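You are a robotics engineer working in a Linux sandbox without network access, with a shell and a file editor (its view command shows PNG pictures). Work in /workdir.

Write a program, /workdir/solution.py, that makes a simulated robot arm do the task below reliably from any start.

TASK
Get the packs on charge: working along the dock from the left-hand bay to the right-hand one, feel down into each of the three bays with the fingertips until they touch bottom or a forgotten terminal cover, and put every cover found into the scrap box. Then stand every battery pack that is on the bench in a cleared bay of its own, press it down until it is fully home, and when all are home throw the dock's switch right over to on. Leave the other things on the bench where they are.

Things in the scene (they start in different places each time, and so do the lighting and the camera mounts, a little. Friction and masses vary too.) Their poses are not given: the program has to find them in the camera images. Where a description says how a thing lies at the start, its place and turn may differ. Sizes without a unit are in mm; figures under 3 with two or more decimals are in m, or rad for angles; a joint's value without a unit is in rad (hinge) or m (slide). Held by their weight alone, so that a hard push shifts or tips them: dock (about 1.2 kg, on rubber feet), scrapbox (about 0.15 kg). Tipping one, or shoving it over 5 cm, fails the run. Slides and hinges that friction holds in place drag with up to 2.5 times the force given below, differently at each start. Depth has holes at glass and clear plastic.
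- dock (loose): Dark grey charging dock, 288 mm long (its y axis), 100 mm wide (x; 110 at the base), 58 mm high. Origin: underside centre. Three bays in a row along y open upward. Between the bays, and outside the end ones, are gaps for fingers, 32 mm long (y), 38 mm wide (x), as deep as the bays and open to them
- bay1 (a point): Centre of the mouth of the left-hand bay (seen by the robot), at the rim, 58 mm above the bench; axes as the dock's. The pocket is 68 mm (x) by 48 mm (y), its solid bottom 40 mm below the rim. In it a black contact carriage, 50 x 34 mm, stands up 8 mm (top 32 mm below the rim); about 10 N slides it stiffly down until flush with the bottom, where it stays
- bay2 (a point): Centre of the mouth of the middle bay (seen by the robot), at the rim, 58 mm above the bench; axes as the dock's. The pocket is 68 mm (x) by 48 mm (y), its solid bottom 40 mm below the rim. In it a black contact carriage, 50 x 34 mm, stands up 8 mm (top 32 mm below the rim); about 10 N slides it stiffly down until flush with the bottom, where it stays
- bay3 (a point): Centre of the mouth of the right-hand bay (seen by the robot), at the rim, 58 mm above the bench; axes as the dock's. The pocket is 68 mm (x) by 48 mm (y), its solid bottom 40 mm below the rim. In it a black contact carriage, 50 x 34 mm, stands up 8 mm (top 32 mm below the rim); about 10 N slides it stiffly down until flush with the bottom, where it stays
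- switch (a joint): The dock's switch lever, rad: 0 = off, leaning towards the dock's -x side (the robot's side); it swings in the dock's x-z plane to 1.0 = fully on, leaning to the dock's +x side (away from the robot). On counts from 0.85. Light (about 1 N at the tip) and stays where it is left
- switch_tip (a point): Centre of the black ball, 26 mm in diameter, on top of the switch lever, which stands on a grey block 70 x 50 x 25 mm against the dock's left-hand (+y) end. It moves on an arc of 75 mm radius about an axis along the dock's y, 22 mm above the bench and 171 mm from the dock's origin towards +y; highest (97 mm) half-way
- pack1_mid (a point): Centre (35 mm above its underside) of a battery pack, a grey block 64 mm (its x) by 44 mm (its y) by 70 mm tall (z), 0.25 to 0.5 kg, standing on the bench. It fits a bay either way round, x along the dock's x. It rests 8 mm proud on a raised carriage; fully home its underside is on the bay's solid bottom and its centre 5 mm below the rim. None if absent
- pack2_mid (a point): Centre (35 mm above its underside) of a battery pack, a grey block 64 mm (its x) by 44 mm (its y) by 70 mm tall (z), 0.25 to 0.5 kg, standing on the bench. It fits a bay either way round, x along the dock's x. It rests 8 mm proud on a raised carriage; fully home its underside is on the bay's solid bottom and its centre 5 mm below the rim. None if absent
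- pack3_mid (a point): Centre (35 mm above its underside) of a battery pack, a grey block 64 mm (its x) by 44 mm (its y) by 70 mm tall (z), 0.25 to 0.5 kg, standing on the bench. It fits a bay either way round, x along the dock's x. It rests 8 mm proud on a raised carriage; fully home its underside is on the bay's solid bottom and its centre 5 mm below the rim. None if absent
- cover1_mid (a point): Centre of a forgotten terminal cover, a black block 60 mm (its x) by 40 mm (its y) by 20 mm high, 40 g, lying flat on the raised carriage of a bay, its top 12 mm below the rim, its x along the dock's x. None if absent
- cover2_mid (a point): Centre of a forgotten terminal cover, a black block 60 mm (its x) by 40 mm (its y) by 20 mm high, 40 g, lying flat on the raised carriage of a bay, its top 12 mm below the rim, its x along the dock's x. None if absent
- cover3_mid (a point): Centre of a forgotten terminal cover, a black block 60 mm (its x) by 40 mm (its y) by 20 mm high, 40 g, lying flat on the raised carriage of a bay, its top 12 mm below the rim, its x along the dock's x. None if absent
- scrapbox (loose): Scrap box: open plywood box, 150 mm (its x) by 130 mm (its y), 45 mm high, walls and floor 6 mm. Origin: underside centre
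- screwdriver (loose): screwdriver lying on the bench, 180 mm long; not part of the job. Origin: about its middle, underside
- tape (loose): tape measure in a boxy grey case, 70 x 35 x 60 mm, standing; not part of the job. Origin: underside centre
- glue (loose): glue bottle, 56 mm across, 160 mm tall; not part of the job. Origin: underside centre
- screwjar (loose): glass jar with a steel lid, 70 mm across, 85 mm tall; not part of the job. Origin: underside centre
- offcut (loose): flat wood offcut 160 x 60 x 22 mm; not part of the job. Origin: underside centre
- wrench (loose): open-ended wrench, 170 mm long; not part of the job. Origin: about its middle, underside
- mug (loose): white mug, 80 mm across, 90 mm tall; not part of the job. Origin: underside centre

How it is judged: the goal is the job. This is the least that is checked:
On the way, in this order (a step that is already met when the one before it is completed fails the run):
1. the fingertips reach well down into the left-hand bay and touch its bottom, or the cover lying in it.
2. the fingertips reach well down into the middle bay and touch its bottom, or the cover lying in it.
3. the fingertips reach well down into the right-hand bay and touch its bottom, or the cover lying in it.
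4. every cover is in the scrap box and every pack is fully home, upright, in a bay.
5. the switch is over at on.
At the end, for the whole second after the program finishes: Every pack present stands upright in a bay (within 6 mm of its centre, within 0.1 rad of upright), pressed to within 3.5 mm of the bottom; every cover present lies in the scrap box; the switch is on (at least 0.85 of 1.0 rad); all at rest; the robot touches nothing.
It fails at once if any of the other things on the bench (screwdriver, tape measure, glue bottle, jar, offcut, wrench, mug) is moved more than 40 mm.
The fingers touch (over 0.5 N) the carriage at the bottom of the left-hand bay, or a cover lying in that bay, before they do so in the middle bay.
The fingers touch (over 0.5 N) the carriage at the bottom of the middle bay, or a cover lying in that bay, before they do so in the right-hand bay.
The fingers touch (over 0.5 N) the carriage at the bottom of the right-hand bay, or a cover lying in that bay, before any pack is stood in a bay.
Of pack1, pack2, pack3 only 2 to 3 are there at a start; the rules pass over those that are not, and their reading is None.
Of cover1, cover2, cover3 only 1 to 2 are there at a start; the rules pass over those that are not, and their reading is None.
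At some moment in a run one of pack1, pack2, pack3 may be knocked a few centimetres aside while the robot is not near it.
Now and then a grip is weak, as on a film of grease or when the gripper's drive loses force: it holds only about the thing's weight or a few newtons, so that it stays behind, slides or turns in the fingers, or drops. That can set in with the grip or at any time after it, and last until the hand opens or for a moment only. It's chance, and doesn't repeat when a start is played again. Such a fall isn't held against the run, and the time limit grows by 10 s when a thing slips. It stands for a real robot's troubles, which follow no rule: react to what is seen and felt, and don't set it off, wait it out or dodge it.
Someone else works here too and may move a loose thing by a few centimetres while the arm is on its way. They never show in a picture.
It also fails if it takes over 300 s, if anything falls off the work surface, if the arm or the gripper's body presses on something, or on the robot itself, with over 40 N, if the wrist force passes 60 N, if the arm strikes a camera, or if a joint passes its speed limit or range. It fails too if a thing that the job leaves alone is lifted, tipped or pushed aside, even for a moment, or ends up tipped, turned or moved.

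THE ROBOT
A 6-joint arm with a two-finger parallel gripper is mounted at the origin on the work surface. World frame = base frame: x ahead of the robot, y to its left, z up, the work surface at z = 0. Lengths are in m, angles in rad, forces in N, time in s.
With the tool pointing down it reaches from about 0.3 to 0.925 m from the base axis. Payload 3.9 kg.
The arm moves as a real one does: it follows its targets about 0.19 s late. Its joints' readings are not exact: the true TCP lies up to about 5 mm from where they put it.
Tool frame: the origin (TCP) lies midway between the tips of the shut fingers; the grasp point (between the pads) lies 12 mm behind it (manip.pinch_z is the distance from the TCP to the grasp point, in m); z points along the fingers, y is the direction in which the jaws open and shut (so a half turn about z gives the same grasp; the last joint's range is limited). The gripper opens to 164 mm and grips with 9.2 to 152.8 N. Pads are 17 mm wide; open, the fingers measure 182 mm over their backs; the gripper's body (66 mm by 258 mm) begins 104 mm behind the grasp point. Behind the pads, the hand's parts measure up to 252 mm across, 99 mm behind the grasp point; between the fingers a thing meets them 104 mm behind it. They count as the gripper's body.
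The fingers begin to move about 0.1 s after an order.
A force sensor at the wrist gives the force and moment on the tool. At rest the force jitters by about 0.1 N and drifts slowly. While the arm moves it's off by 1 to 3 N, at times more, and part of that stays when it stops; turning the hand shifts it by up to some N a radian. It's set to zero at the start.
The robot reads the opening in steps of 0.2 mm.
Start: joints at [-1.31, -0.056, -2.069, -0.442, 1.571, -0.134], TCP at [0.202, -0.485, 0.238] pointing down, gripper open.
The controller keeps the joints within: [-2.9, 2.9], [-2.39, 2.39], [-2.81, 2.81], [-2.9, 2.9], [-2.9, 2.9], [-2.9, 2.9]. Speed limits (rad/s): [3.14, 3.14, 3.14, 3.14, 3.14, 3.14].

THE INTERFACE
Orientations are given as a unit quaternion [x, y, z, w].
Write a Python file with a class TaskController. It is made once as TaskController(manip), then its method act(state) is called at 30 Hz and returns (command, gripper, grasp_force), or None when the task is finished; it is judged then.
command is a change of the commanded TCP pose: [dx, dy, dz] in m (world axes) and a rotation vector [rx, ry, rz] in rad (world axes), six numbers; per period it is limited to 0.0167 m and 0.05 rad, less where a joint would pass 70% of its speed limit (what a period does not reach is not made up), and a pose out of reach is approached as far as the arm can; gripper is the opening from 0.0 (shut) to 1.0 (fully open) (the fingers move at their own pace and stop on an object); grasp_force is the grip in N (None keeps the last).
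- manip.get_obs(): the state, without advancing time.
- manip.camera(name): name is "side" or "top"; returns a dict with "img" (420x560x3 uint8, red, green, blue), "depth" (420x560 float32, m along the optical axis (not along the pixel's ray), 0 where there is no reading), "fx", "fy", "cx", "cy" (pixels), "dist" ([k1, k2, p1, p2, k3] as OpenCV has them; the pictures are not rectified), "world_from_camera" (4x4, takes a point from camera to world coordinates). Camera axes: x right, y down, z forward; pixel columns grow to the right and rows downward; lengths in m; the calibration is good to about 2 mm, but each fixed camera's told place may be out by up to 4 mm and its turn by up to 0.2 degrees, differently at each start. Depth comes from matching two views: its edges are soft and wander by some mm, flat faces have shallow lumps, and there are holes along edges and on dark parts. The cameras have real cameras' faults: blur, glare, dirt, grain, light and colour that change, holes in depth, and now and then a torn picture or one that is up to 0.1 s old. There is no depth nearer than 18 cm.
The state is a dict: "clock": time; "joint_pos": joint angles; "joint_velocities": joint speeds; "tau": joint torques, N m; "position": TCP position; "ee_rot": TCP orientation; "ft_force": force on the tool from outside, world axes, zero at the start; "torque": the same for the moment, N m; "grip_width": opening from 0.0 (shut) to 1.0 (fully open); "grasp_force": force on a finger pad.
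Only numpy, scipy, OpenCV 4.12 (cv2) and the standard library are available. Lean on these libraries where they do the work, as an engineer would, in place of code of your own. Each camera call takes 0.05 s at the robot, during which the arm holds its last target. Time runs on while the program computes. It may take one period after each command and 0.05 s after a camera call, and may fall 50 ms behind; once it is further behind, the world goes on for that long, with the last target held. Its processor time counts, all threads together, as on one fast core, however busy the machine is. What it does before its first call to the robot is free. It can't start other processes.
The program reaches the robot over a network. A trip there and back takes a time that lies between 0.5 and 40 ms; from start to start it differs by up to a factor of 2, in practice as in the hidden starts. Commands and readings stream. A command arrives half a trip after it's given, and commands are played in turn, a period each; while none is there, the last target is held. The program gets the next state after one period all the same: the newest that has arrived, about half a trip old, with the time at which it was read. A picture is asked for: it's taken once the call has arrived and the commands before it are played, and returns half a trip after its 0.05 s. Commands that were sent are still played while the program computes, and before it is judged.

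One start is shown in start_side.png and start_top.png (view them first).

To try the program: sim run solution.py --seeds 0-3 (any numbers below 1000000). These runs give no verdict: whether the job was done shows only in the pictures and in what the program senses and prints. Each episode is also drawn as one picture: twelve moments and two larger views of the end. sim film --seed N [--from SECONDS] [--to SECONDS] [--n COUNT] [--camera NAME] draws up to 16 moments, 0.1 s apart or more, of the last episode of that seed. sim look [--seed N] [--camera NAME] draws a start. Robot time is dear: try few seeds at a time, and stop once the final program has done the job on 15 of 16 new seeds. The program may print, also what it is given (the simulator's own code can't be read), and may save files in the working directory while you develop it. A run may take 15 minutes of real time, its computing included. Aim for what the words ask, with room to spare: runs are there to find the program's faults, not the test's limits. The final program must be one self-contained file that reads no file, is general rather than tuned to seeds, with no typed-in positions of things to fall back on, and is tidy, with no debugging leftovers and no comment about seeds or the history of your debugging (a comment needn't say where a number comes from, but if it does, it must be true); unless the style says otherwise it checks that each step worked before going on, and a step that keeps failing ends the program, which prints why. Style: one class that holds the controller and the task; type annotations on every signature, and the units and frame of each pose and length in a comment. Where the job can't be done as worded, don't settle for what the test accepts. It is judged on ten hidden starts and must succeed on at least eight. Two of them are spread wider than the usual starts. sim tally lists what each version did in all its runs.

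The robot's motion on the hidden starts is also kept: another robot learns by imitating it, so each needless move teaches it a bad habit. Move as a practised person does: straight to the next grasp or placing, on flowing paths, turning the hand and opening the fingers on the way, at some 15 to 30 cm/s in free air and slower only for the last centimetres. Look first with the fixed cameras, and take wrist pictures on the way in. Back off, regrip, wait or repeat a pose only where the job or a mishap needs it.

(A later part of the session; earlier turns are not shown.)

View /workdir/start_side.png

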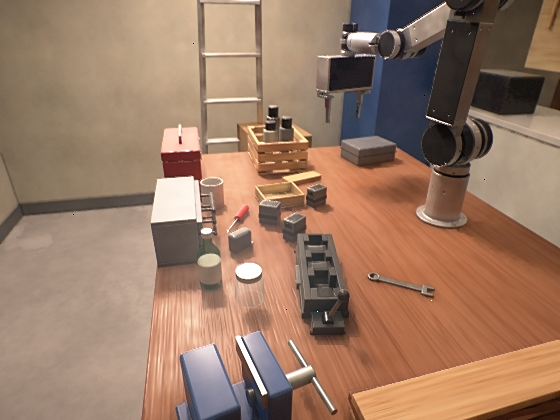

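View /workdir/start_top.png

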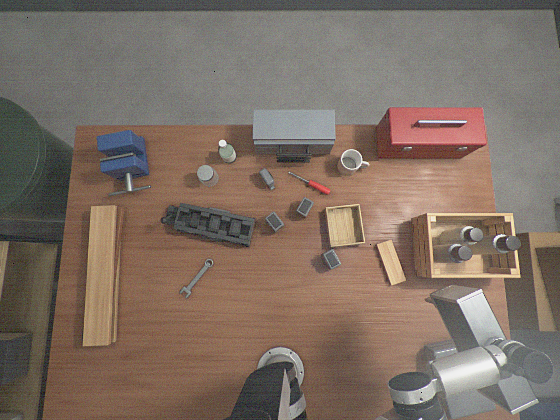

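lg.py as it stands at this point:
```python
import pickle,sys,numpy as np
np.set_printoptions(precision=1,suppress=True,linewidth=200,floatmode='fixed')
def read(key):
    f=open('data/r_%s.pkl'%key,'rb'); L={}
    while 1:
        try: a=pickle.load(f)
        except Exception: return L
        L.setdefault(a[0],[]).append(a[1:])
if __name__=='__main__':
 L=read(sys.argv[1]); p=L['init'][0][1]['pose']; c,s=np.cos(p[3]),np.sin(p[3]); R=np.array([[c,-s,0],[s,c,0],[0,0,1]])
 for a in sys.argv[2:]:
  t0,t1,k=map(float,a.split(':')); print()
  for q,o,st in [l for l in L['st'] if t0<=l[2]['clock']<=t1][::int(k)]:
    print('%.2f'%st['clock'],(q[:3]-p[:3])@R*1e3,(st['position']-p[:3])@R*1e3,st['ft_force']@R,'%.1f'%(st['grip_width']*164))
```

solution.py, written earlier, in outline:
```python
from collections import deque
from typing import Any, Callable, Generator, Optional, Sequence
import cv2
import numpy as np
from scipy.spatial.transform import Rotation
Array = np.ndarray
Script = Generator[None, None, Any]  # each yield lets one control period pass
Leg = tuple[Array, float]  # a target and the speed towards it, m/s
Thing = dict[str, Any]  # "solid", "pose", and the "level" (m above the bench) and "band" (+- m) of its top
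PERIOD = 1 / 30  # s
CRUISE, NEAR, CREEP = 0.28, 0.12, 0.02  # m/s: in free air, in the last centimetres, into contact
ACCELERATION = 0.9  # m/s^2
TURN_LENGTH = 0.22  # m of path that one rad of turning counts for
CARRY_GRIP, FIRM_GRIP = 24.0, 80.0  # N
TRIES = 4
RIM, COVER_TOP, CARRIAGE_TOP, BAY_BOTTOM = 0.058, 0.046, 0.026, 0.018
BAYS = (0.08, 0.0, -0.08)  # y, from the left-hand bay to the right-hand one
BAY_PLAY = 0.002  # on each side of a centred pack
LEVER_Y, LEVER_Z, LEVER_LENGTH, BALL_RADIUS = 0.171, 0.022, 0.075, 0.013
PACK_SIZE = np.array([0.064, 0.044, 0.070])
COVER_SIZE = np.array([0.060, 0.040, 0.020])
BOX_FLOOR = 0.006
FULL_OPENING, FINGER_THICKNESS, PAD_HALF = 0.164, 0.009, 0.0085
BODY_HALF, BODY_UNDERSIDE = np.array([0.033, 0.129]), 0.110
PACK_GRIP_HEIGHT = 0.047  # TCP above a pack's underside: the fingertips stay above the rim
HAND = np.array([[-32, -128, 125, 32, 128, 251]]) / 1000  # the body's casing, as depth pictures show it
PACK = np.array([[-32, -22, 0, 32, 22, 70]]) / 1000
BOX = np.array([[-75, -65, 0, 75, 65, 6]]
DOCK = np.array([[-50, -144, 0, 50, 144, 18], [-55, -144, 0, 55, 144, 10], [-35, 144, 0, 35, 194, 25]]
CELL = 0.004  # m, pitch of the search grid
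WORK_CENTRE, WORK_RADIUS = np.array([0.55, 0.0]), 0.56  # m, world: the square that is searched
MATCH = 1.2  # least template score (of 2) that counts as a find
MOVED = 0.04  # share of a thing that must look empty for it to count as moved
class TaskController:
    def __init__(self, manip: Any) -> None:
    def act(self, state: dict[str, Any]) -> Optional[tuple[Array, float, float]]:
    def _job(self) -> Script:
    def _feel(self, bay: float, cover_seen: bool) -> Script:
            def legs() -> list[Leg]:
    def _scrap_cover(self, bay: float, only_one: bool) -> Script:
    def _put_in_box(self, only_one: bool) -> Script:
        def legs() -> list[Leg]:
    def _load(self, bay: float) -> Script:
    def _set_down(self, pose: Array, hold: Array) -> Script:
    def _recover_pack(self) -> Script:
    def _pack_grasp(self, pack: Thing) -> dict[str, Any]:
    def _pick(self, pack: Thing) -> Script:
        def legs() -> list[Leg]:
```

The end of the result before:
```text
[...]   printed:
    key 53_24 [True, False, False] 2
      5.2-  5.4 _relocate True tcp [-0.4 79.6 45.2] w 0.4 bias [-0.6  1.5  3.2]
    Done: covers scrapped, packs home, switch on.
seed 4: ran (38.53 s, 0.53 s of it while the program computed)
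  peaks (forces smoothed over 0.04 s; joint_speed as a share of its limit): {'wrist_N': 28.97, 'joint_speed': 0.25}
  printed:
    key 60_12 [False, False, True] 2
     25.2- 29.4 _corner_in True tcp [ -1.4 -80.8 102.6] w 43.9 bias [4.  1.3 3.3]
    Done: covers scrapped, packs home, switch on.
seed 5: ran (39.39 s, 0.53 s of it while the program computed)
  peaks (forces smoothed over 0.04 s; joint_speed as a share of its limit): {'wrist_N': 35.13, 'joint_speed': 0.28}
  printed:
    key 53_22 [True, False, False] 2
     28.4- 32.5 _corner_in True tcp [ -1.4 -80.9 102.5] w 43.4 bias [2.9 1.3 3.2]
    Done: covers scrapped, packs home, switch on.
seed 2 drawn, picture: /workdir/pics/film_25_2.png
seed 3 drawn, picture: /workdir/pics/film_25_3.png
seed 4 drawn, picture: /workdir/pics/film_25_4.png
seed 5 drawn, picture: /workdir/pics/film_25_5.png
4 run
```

```bash
cd /workdir; python lg.py 44_15 18.3:23.2:2 33.8:35.4:2;  python lg.py 60_12 24.8:25.5:1
cat > t5.py <<'E'
import sys
from lg import *
from solution import *
for key in sys.argv[1:]:
    L=read(key); c=TaskController(None); c.cameras,c.dock=L['init'][0][:2]; print(key); R=c._rz(c.dock['pose'][3])
    P=L['pic']
    for a,b in zip(P,P[1:]):
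        if a[0]=='top' and b[0]=='side' and a[1]['clock']==b[1]['clock'] and a[1]['clock']>1:
            g=np.r_[a[1]['position'],a[2][5]]
            print('  ',(g[:3]-c.dock['pose'][:3])@R*1e3,*[(g-c._hurry(c._fit({x[0]:x[3]},HAND,g,(0,1,2,3))))[:3]@R*1e3 for x in(a,b)])
    for e in L['ev']:
        if e[0]=='_pick': hold=e[3]; print('hold',hold*1e3)
        if e[0] in('_insert','_press'):
            print(e[0],(e[4]+c._rz(e[7][5])@hold[:3]-c.dock['pose'][:3])@R*1e3)
E
python t5.py 44_15 60_12 53_22
```

```text

18.32 [ -0.8  77.9 122.8] [ 11.1  52.6 144.3] [ 1.4  1.0 -1.1] 43.9
18.38 [ -0.9  78.0 116.0] [  7.4  62.2 140.0] [ 0.9  0.8 -1.6] 43.9
18.45 [ -0.9  78.0 112.2] [  4.0  69.0 133.5] [-0.4  3.0 -2.7] 43.9
18.52 [ -0.9  78.0 110.8] [  1.8  72.9 126.6] [ 0.2  2.8 -5.1] 43.9
18.58 [ -0.9  78.0 109.5] [  0.5  75.0 120.5] [-0.3  1.3 -4.3] 43.9
18.65 [ -0.9  78.0 108.2] [ -0.1  76.1 116.2] [ 0.0  0.3 -3.6] 43.9
18.72 [ -0.9  78.0 106.8] [ -0.3  76.8 113.3] [ 0.2  0.5 -3.4] 43.9
18.78 [ -0.9  78.0 105.5] [ -0.4  77.2 111.3] [ 0.3  0.9 -3.0] 43.9
18.85 [ -0.9  78.0 104.2] [ -0.5  77.5 109.6] [ 0.5  0.5 -3.2] 43.9
18.92 [ -0.9  78.0 104.0] [ -0.4  77.7 108.3] [-3.0 -1.0  6.1] 43.9
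18.98 [ -0.9  77.9 107.9] [ -0.2  78.1 107.2] [-1.4  3.1 -1.0] 43.4
19.05 [ -1.1  77.4 112.6] [ -0.6  78.3 106.0] [-0.0  3.8 -2.2] 43.4
19.12 [ -1.4  76.7 114.3] [ -0.9  78.3 106.2] [ 2.6  4.4 -5.2] 43.4
19.18 [ -1.6  76.0 115.4] [ -1.6  78.0 107.8] [ 0.1  2.8 -4.5] 43.4
19.25 [ -1.9  75.4 116.5] [ -1.4  77.2 110.2] [ 0.4 -0.3 -2.3] 43.4
19.32 [ -2.2  74.7 117.7] [ -1.4  76.6 112.2] [ 0.4  0.4 -2.6] 43.4
19.38 [ -2.4  74.1 118.7] [ -1.5  76.1 113.6] [ 0.4  0.5 -3.7] 43.4
19.45 [ -2.5  73.8 119.1] [ -1.7  75.4 114.9] [-0.5  0.2 -3.8] 43.4
19.52 [ -2.5  73.7 118.8] [ -1.8  74.8 116.4] [-0.1 -0.9 -2.9] 43.4
19.58 [ -2.5  73.7 117.4] [ -2.1  74.2 117.5] [-0.7 -1.0 -3.2] 43.4
19.65 [ -2.5  73.7 116.1] [ -2.4  73.7 118.1] [-0.1 -0.7 -2.8] 43.4
19.72 [ -2.5  73.7 114.8] [ -2.5  73.5 118.0] [-0.3 -0.9 -2.7] 43.4
19.78 [ -2.5  73.7 113.4] [ -2.6  73.5 117.4] [-0.0 -0.3 -2.7] 43.4
19.85 [ -2.5  73.7 112.1] [ -2.6  73.5 116.5] [-0.4 -0.4 -3.0] 43.4
19.92 [ -2.5  73.7 111.7] [ -2.5  73.6 115.4] [-0.5  0.2 -3.3] 43.4
19.98 [ -2.5  73.7 111.7] [ -2.5  73.6 114.2] [ 0.1 -0.1 -3.3] 43.4
20.05 [ -2.5  73.7 111.7] [ -2.5  73.5 113.1] [-0.2 -0.0 -3.1] 43.4
20.12 [ -2.7  73.7 111.7] [ -2.5  73.5 112.5] [-0.1  0.0 -3.2] 43.4
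20.18 [ -3.3  73.7 111.7] [ -2.5  73.5 112.3] [-0.2  0.1 -3.1] 43.4
20.25 [ -4.1  73.7 111.7] [ -2.5  73.6 112.2] [ 0.0  0.1 -3.1] 43.4
20.32 [ -4.9  73.7 111.7] [ -2.7  73.5 112.1] [ 0.1 -0.0 -2.8] 43.4
20.38 [ -5.7  73.7 111.7] [ -3.1  73.3 111.8] [ 0.0 -0.0 -3.1] 43.4
20.45 [ -6.5  73.7 111.7] [ -3.8  73.1 111.5] [ 0.1 -0.1 -3.0] 43.4
20.52 [ -7.3  73.7 111.7] [ -4.5  73.1 111.4] [-0.2 -0.1 -3.3] 43.4
20.58 [ -8.1  73.7 111.7] [ -5.3  73.2 111.6] [ 0.1  0.1 -3.5] 43.4
20.65 [ -8.9  73.7 111.7] [ -6.1  73.4 111.7] [-0.0  0.5 -2.9] 43.4
20.72 [ -9.7  73.7 111.7] [ -6.9  73.5 111.8] [ 0.2  0.3 -3.1] 43.4
20.78 [-10.5  73.7 111.7] [ -7.8  73.6 111.9] [ 0.0  0.2 -3.0] 43.4
20.85 [-11.3  73.7 111.7] [ -8.6  73.7 111.9] [-0.1 -0.1 -3.0] 43.4
20.92 [-12.1  73.7 111.7] [ -9.4  73.7 112.0] [ 0.1  0.1 -2.7] 43.4
20.98 [-12.9  73.7 111.7] [-10.2  73.7 112.0] [ 0.3  0.1 -3.0] 43.4
21.05 [-13.7  73.7 111.7] [-10.8  73.6 112.1] [ 2.4  1.0 -3.6] 43.4
21.12 [-12.7  73.5 111.7] [-11.2  73.5 112.4] [ 4.6  1.2 -4.6] 43.4
21.18 [-11.7  72.8 111.7] [-11.9  73.4 112.4] [ 3.6  0.4 -4.1] 43.4
21.25 [-11.0  71.8 111.7] [-12.1  73.4 112.4] [ 4.1  0.7 -4.0] 43.4
21.32 [-10.6  70.8 111.7] [-12.1  73.3 112.4] [ 3.7  2.0 -3.9] 43.4
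21.38 [-10.3  69.8 111.7] [-11.9  73.1 112.4] [ 2.3  1.8 -3.2] 43.4
21.45 [-10.1  68.9 111.7] [-11.5  72.4 112.2] [ 0.6  0.6 -2.7] 43.4
21.52 [ -9.9  67.9 111.7] [-11.2  71.3 111.9] [ 0.4  0.2 -3.1] 43.4
21.58 [ -9.8  67.0 111.7] [-10.9  70.3 111.8] [-0.3 -0.2 -3.1] 43.4
21.65 [ -9.7  66.0 111.7] [-10.5  69.2 111.9] [-0.3 -0.1 -2.7] 43.4
21.72 [ -9.6  65.2 111.7] [-10.4  68.6 111.9] [-0.6  2.3 -3.5] 43.4
21.78 [ -9.5  66.5 111.7] [-10.4  68.2 112.1] [-0.3  4.8 -4.8] 43.4
21.85 [ -9.3  68.3 111.5] [-10.3  67.4 112.1] [-0.3  3.4 -4.5] 43.4
21.92 [ -8.9  70.0 111.1] [-10.3  67.1 112.0] [ 0.5  4.9 -2.2] 43.4
21.98 [ -8.4  71.4 110.5] [-10.1  67.2 111.8] [-0.3  3.7 -0.7] 43.4
22.05 [ -7.7  72.4 109.8] [ -9.7  67.7 111.4] [-0.9  2.2 -0.1] 43.4
22.12 [ -7.0  73.4 109.1] [ -9.1  68.5 110.7] [-0.8  1.2 -1.0] 43.4
22.18 [ -6.3  74.4 108.4] [ -8.5  69.3 110.0] [-0.5  0.9 -1.6] 43.4
22.25 [ -5.6  75.3 107.6] [ -7.9  70.2 109.2] [-0.5 -0.7 -2.7] 43.4
22.32 [ -4.9  76.3 106.9] [ -7.2  71.2 108.4] [-0.5 -0.3 -1.6] 43.4
22.38 [ -4.2  77.3 106.2] [ -6.4  72.4 107.8] [ 0.7  0.6 -1.4] 43.4
22.45 [ -3.5  78.2 105.4] [ -5.7  73.5 107.2] [-0.6  0.4 -2.7] 43.4
22.52 [ -2.9  79.0 104.9] [ -4.9  74.5 106.9] [-0.2  0.6 -2.9] 43.4
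22.58 [ -2.8  79.1 104.8] [ -4.1  75.4 106.4] [ 0.8 -0.5 -2.8] 43.4
22.65 [ -2.8  79.1 104.8] [ -3.5  76.2 105.8] [ 0.2  0.5 -2.6] 43.4
22.72 [ -2.8  79.1 104.8] [ -3.1  76.8 105.5] [ 0.3  0.8 -2.7] 43.4
22.78 [ -2.8  79.1 104.8] [ -2.8  77.3 105.3] [-0.3  0.1 -2.5] 43.4
22.85 [ -2.8  79.1 104.8] [ -2.8  77.8 105.2] [-0.0  0.3 -3.2] 43.4
22.92 [ -2.8  79.1 104.8] [ -2.8  78.1 105.1] [ 0.1  0.1 -2.8] 43.4
22.98 [ -2.8  79.1 101.8] [ -2.8  78.3 105.1] [-0.2  0.1 -2.9] 43.4
23.05 [-2.8 79.1 98.8] [ -2.8  78.5 104.9] [-0.0  0.2 -2.0] 43.4
23.12 [-2.8 79.1 95.8] [ -2.7  78.7 104.0] [-0.8 -0.6 -2.9] 43.4
23.18 [-2.8 79.1 92.8] [ -2.0  79.2 102.7] [ 0.8  0.2 -1.9] 43.4

33.81 [ -0.1  -2.5 104.3] [ -0.8  -4.0 104.8] [ 0.2  0.4 -3.0] 43.4
33.88 [ -0.1  -2.5 104.3] [ -0.5  -3.6 104.7] [-0.4  0.1 -3.0] 43.4
33.94 [ -0.1  -2.5 102.8] [ -0.4  -3.3 104.6] [ 0.3 -0.3 -3.3] 43.4
34.01 [-0.1 -2.5 99.8] [ -0.3  -3.2 104.6] [-0.0 -0.1 -2.9] 43.4
34.08 [-0.1 -2.5 96.8] [ -0.4  -3.1 104.0] [-0.1 -0.2 -2.4] 43.4
34.14 [-0.1 -2.5 93.8] [  0.2  -2.7 103.0] [ 0.2  0.2 -1.8] 43.4
34.21 [-0.1 -2.5 90.8] [  0.7  -2.5 101.1] [ 0.4  0.4 -2.3] 43.4
34.27 [-0.1 -2.5 87.8] [ 0.5 -2.5 98.3] [ 0.8  0.1 -2.8] 43.4
34.34 [-0.1 -2.5 84.8] [ 0.3 -2.6 95.3] [-0.3 -0.1 -2.4] 43.4
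34.41 [-0.1 -2.5 81.8] [ 0.2 -2.6 92.3] [-0.4  0.3 -2.7] 43.4
34.48 [-0.1 -2.5 78.8] [ 0.1 -2.6 89.3] [-0.2 -0.2 -3.4] 43.4
34.54 [-0.1 -2.5 75.8] [ 0.1 -2.6 86.3] [-0.3  0.6 -3.0] 43.4
34.61 [-0.1 -2.5 72.8] [ 0.0 -2.6 83.3] [-0.4  0.2 -3.0] 43.4
34.67 [-0.1 -2.5 71.8] [ 0.0 -2.6 80.2] [ 0.1  0.2 -3.3] 43.4
34.74 [-0.3 -2.5 73.3] [ 0.3 -2.6 77.6] [-5.2 -1.8  6.9] 43.4
34.81 [-0.5 -2.6 72.5] [ 0.3 -2.6 75.4] [-4.3 -1.6  6.7] 43.4
34.88 [-0.6 -2.6 71.8] [ 0.2 -2.6 74.2] [-4.1 -1.6  6.7] 43.4
34.94 [-0.8 -2.6 71.0] [ 0.2 -2.6 73.7] [-4.4 -1.8  6.7] 43.4
35.01 [-1.0 -2.7 70.3] [ 0.2 -2.6 73.3] [-4.2 -1.6  6.6] 43.4
35.08 [-1.4 -2.8 69.8] [ 0.3 -2.5 73.0] [-10.9  -4.4  20.0] 43.4
35.14 [ 0.4 -2.5 73.9] [ 0.5 -2.5 72.8] [-19.3  -7.3  34.9] 43.4
35.21 [ 0.4 -2.5 73.9] [ 0.6 -2.4 72.8] [-20.0  -7.5  36.5] 43.4
35.27 [ 0.4 -2.5 73.9] [ 0.2 -2.6 72.9] [0.3 0.7 2.3] 44.1
35.34 [ 0.4 -2.5 74.6] [-0.5 -2.8 72.5] [-0.1 -0.3 -0.5] 50.6

24.82 [  3.0 -79.6 111.3] [  3.8 -80.0 128.7] [ 0.9  0.0 -4.1] 44.6
24.86 [  3.0 -79.6 110.6] [  3.7 -79.9 125.1] [ 0.2  0.1 -3.6] 44.6
24.89 [  3.0 -79.6 109.9] [  3.6 -79.9 121.9] [ 0.5 -0.4 -4.9] 44.6
24.93 [  3.0 -79.6 109.3] [  3.5 -79.8 119.3] [ 0.3 -0.8 -5.0] 44.6
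24.96 [  3.0 -79.6 108.6] [  3.4 -79.8 117.2] [ 0.1 -0.4 -5.2] 44.6
24.99 [  3.0 -79.6 107.9] [  3.4 -79.8 115.5] [ 0.5 -0.6 -4.1] 44.6
25.02 [  3.0 -79.6 107.3] [  3.4 -79.8 114.1] [ 0.8 -0.8 -4.8] 44.6
25.06 [  3.0 -79.6 106.6] [  3.4 -79.8 113.0] [ 0.8 -0.3 -4.3] 44.6
25.09 [  3.0 -79.6 105.9] [  3.4 -79.8 112.0] [ 0.8 -0.4 -4.0] 44.6
25.12 [  3.0 -79.6 105.3] [  3.4 -79.8 111.2] [ 0.7  0.1 -3.6] 44.6
25.16 [  3.0 -79.6 104.6] [  3.4 -79.8 110.3] [ 0.6  0.2 -3.6] 44.6
25.19 [  3.0 -79.6 103.9] [  3.4 -79.8 109.5] [ 0.6  0.3 -3.8] 44.6
25.23 [  3.0 -79.6 104.5] [  3.5 -79.8 108.9] [ 0.8  0.2 -0.0] 44.6
25.26 [  3.0 -79.6 106.0] [  3.9 -79.8 108.5] [ 0.5 -0.2  1.9] 44.1
25.29 [  3.0 -79.7 108.4] [  4.0 -79.7 108.0] [ 1.6  2.7 -1.4] 43.9
25.32 [  2.9 -79.9 111.1] [  3.8 -79.5 107.2] [ 1.4  2.4 -3.0] 43.9
25.36 [  2.8 -80.2 113.2] [  3.5 -79.4 106.5] [ 1.4  3.1 -3.0] 43.9
25.39 [  2.7 -80.5 114.3] [  3.2 -79.3 106.3] [ 1.1  2.6 -2.3] 43.9
25.43 [  2.5 -80.8 114.9] [  3.1 -79.3 106.4] [ 3.0  2.8 -5.2] 43.9
25.46 [  2.4 -81.2 115.4] [  2.7 -79.3 106.8] [ 2.3  2.3 -7.3] 43.9
25.49 [  2.3 -81.5 116.0] [  2.3 -79.4 107.7] [ 1.4  1.4 -7.0] 43.9
44_15
   [ 1.1 80.6 28.1] [-0.8  0.6 -0.2] [-1.4 -2.0  0.6]
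   [-0.7 -0.9 47.9] [-0.4  1.4 -0.1] [-1.3 -2.5  0.7]
   [ -0.7 -82.1  27.5] [ 0.0  0.7 -0.4] [-1.4 -2.9  0.2]
   [ 124.8 -183.9   51.9] [ 0.4 -0.8 -0.0] [-1.4 -3.1  0.2]
   [238.3 -93.6  51.8] [ 0.1 -0.7  0.5] [-0.7 -3.6  1.5]
   [ 154.2 -494.1   51.7] [ 0.0 -2.8 -0.1] [-0.9 -4.3  0.7]
hold [ -0.5   0.0 -47.6   0.0]
_insert [-3.2 78.2 57.5]
_press [-3.0 78.9 21.0]
hold [ -0.5   0.0 -47.6   0.0]
_insert [-0.9 -3.3 57.0]
_press [ 0.0 -2.5 25.2]
_press [-0.8 -2.3 43.5]
hold [  -1.6    0.0  -47.6 1570.8]
_insert [ -0.7 -82.6  57.5]
_press [ -0.8 -82.2  20.3]
60_12
   [ 2.5 78.8 28.7] [3.4 3.4 0.7] [3.1 0.5 0.6]
   [ 3.5  0.7 28.0] [3.3 1.5 0.4] [ 3.7 -0.1  0.8]
   [  4.1 -79.4  48.0] [4.0 1.4 0.6] [3.2 0.0 0.2]
   [ -19.8 -351.3   52.5] [ 5.0 -1.8  0.4] [ 3.1 -0.9  1.1]
   [   0.1 -260.1   52.4] [4.1 0.1 0.4] [ 4.0 -0.8  0.9]
hold [ -0.3   0.0 -47.6   0.0]
_insert [ 3.9  0.4 57.7]
_press [ 3.8  0.6 21.9]
hold [  0.6   0.0 -47.6   0.0]
_insert [  2.9 -78.9  58.3]
_press [  3.8 -79.1  21.6]
53_22
   [ 1.3 79.2 48.6] [2.9 1.1 0.5] [2.9 1.0 0.6]
   [ 3.5  0.7 27.7] [3.7 4.0 0.7] [ 2.6  0.8 -0.9]
   [  3.3 -79.0  27.9] [3.3 0.1 0.0] [2.6 0.8 0.8]
   [ 124.3 -185.7   52.1] [4.5 1.2 1.0] [ 1.6  0.6 -0.6]
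   [  30.3 -396.3   52.3] [ 3.1 -2.0  0.3] [ 1.8 -0.2  0.5]
hold [  0.9   0.0 -47.6   0.0]
_insert [ 2.9  0.7 57.2]
_press [ 3.1  0.7 21.3]
hold [ -1.7   0.0 -47.7   0.0]
_insert [ -0.4 -79.3  58.0]
_press [ -0.3 -78.6  21.6]
```

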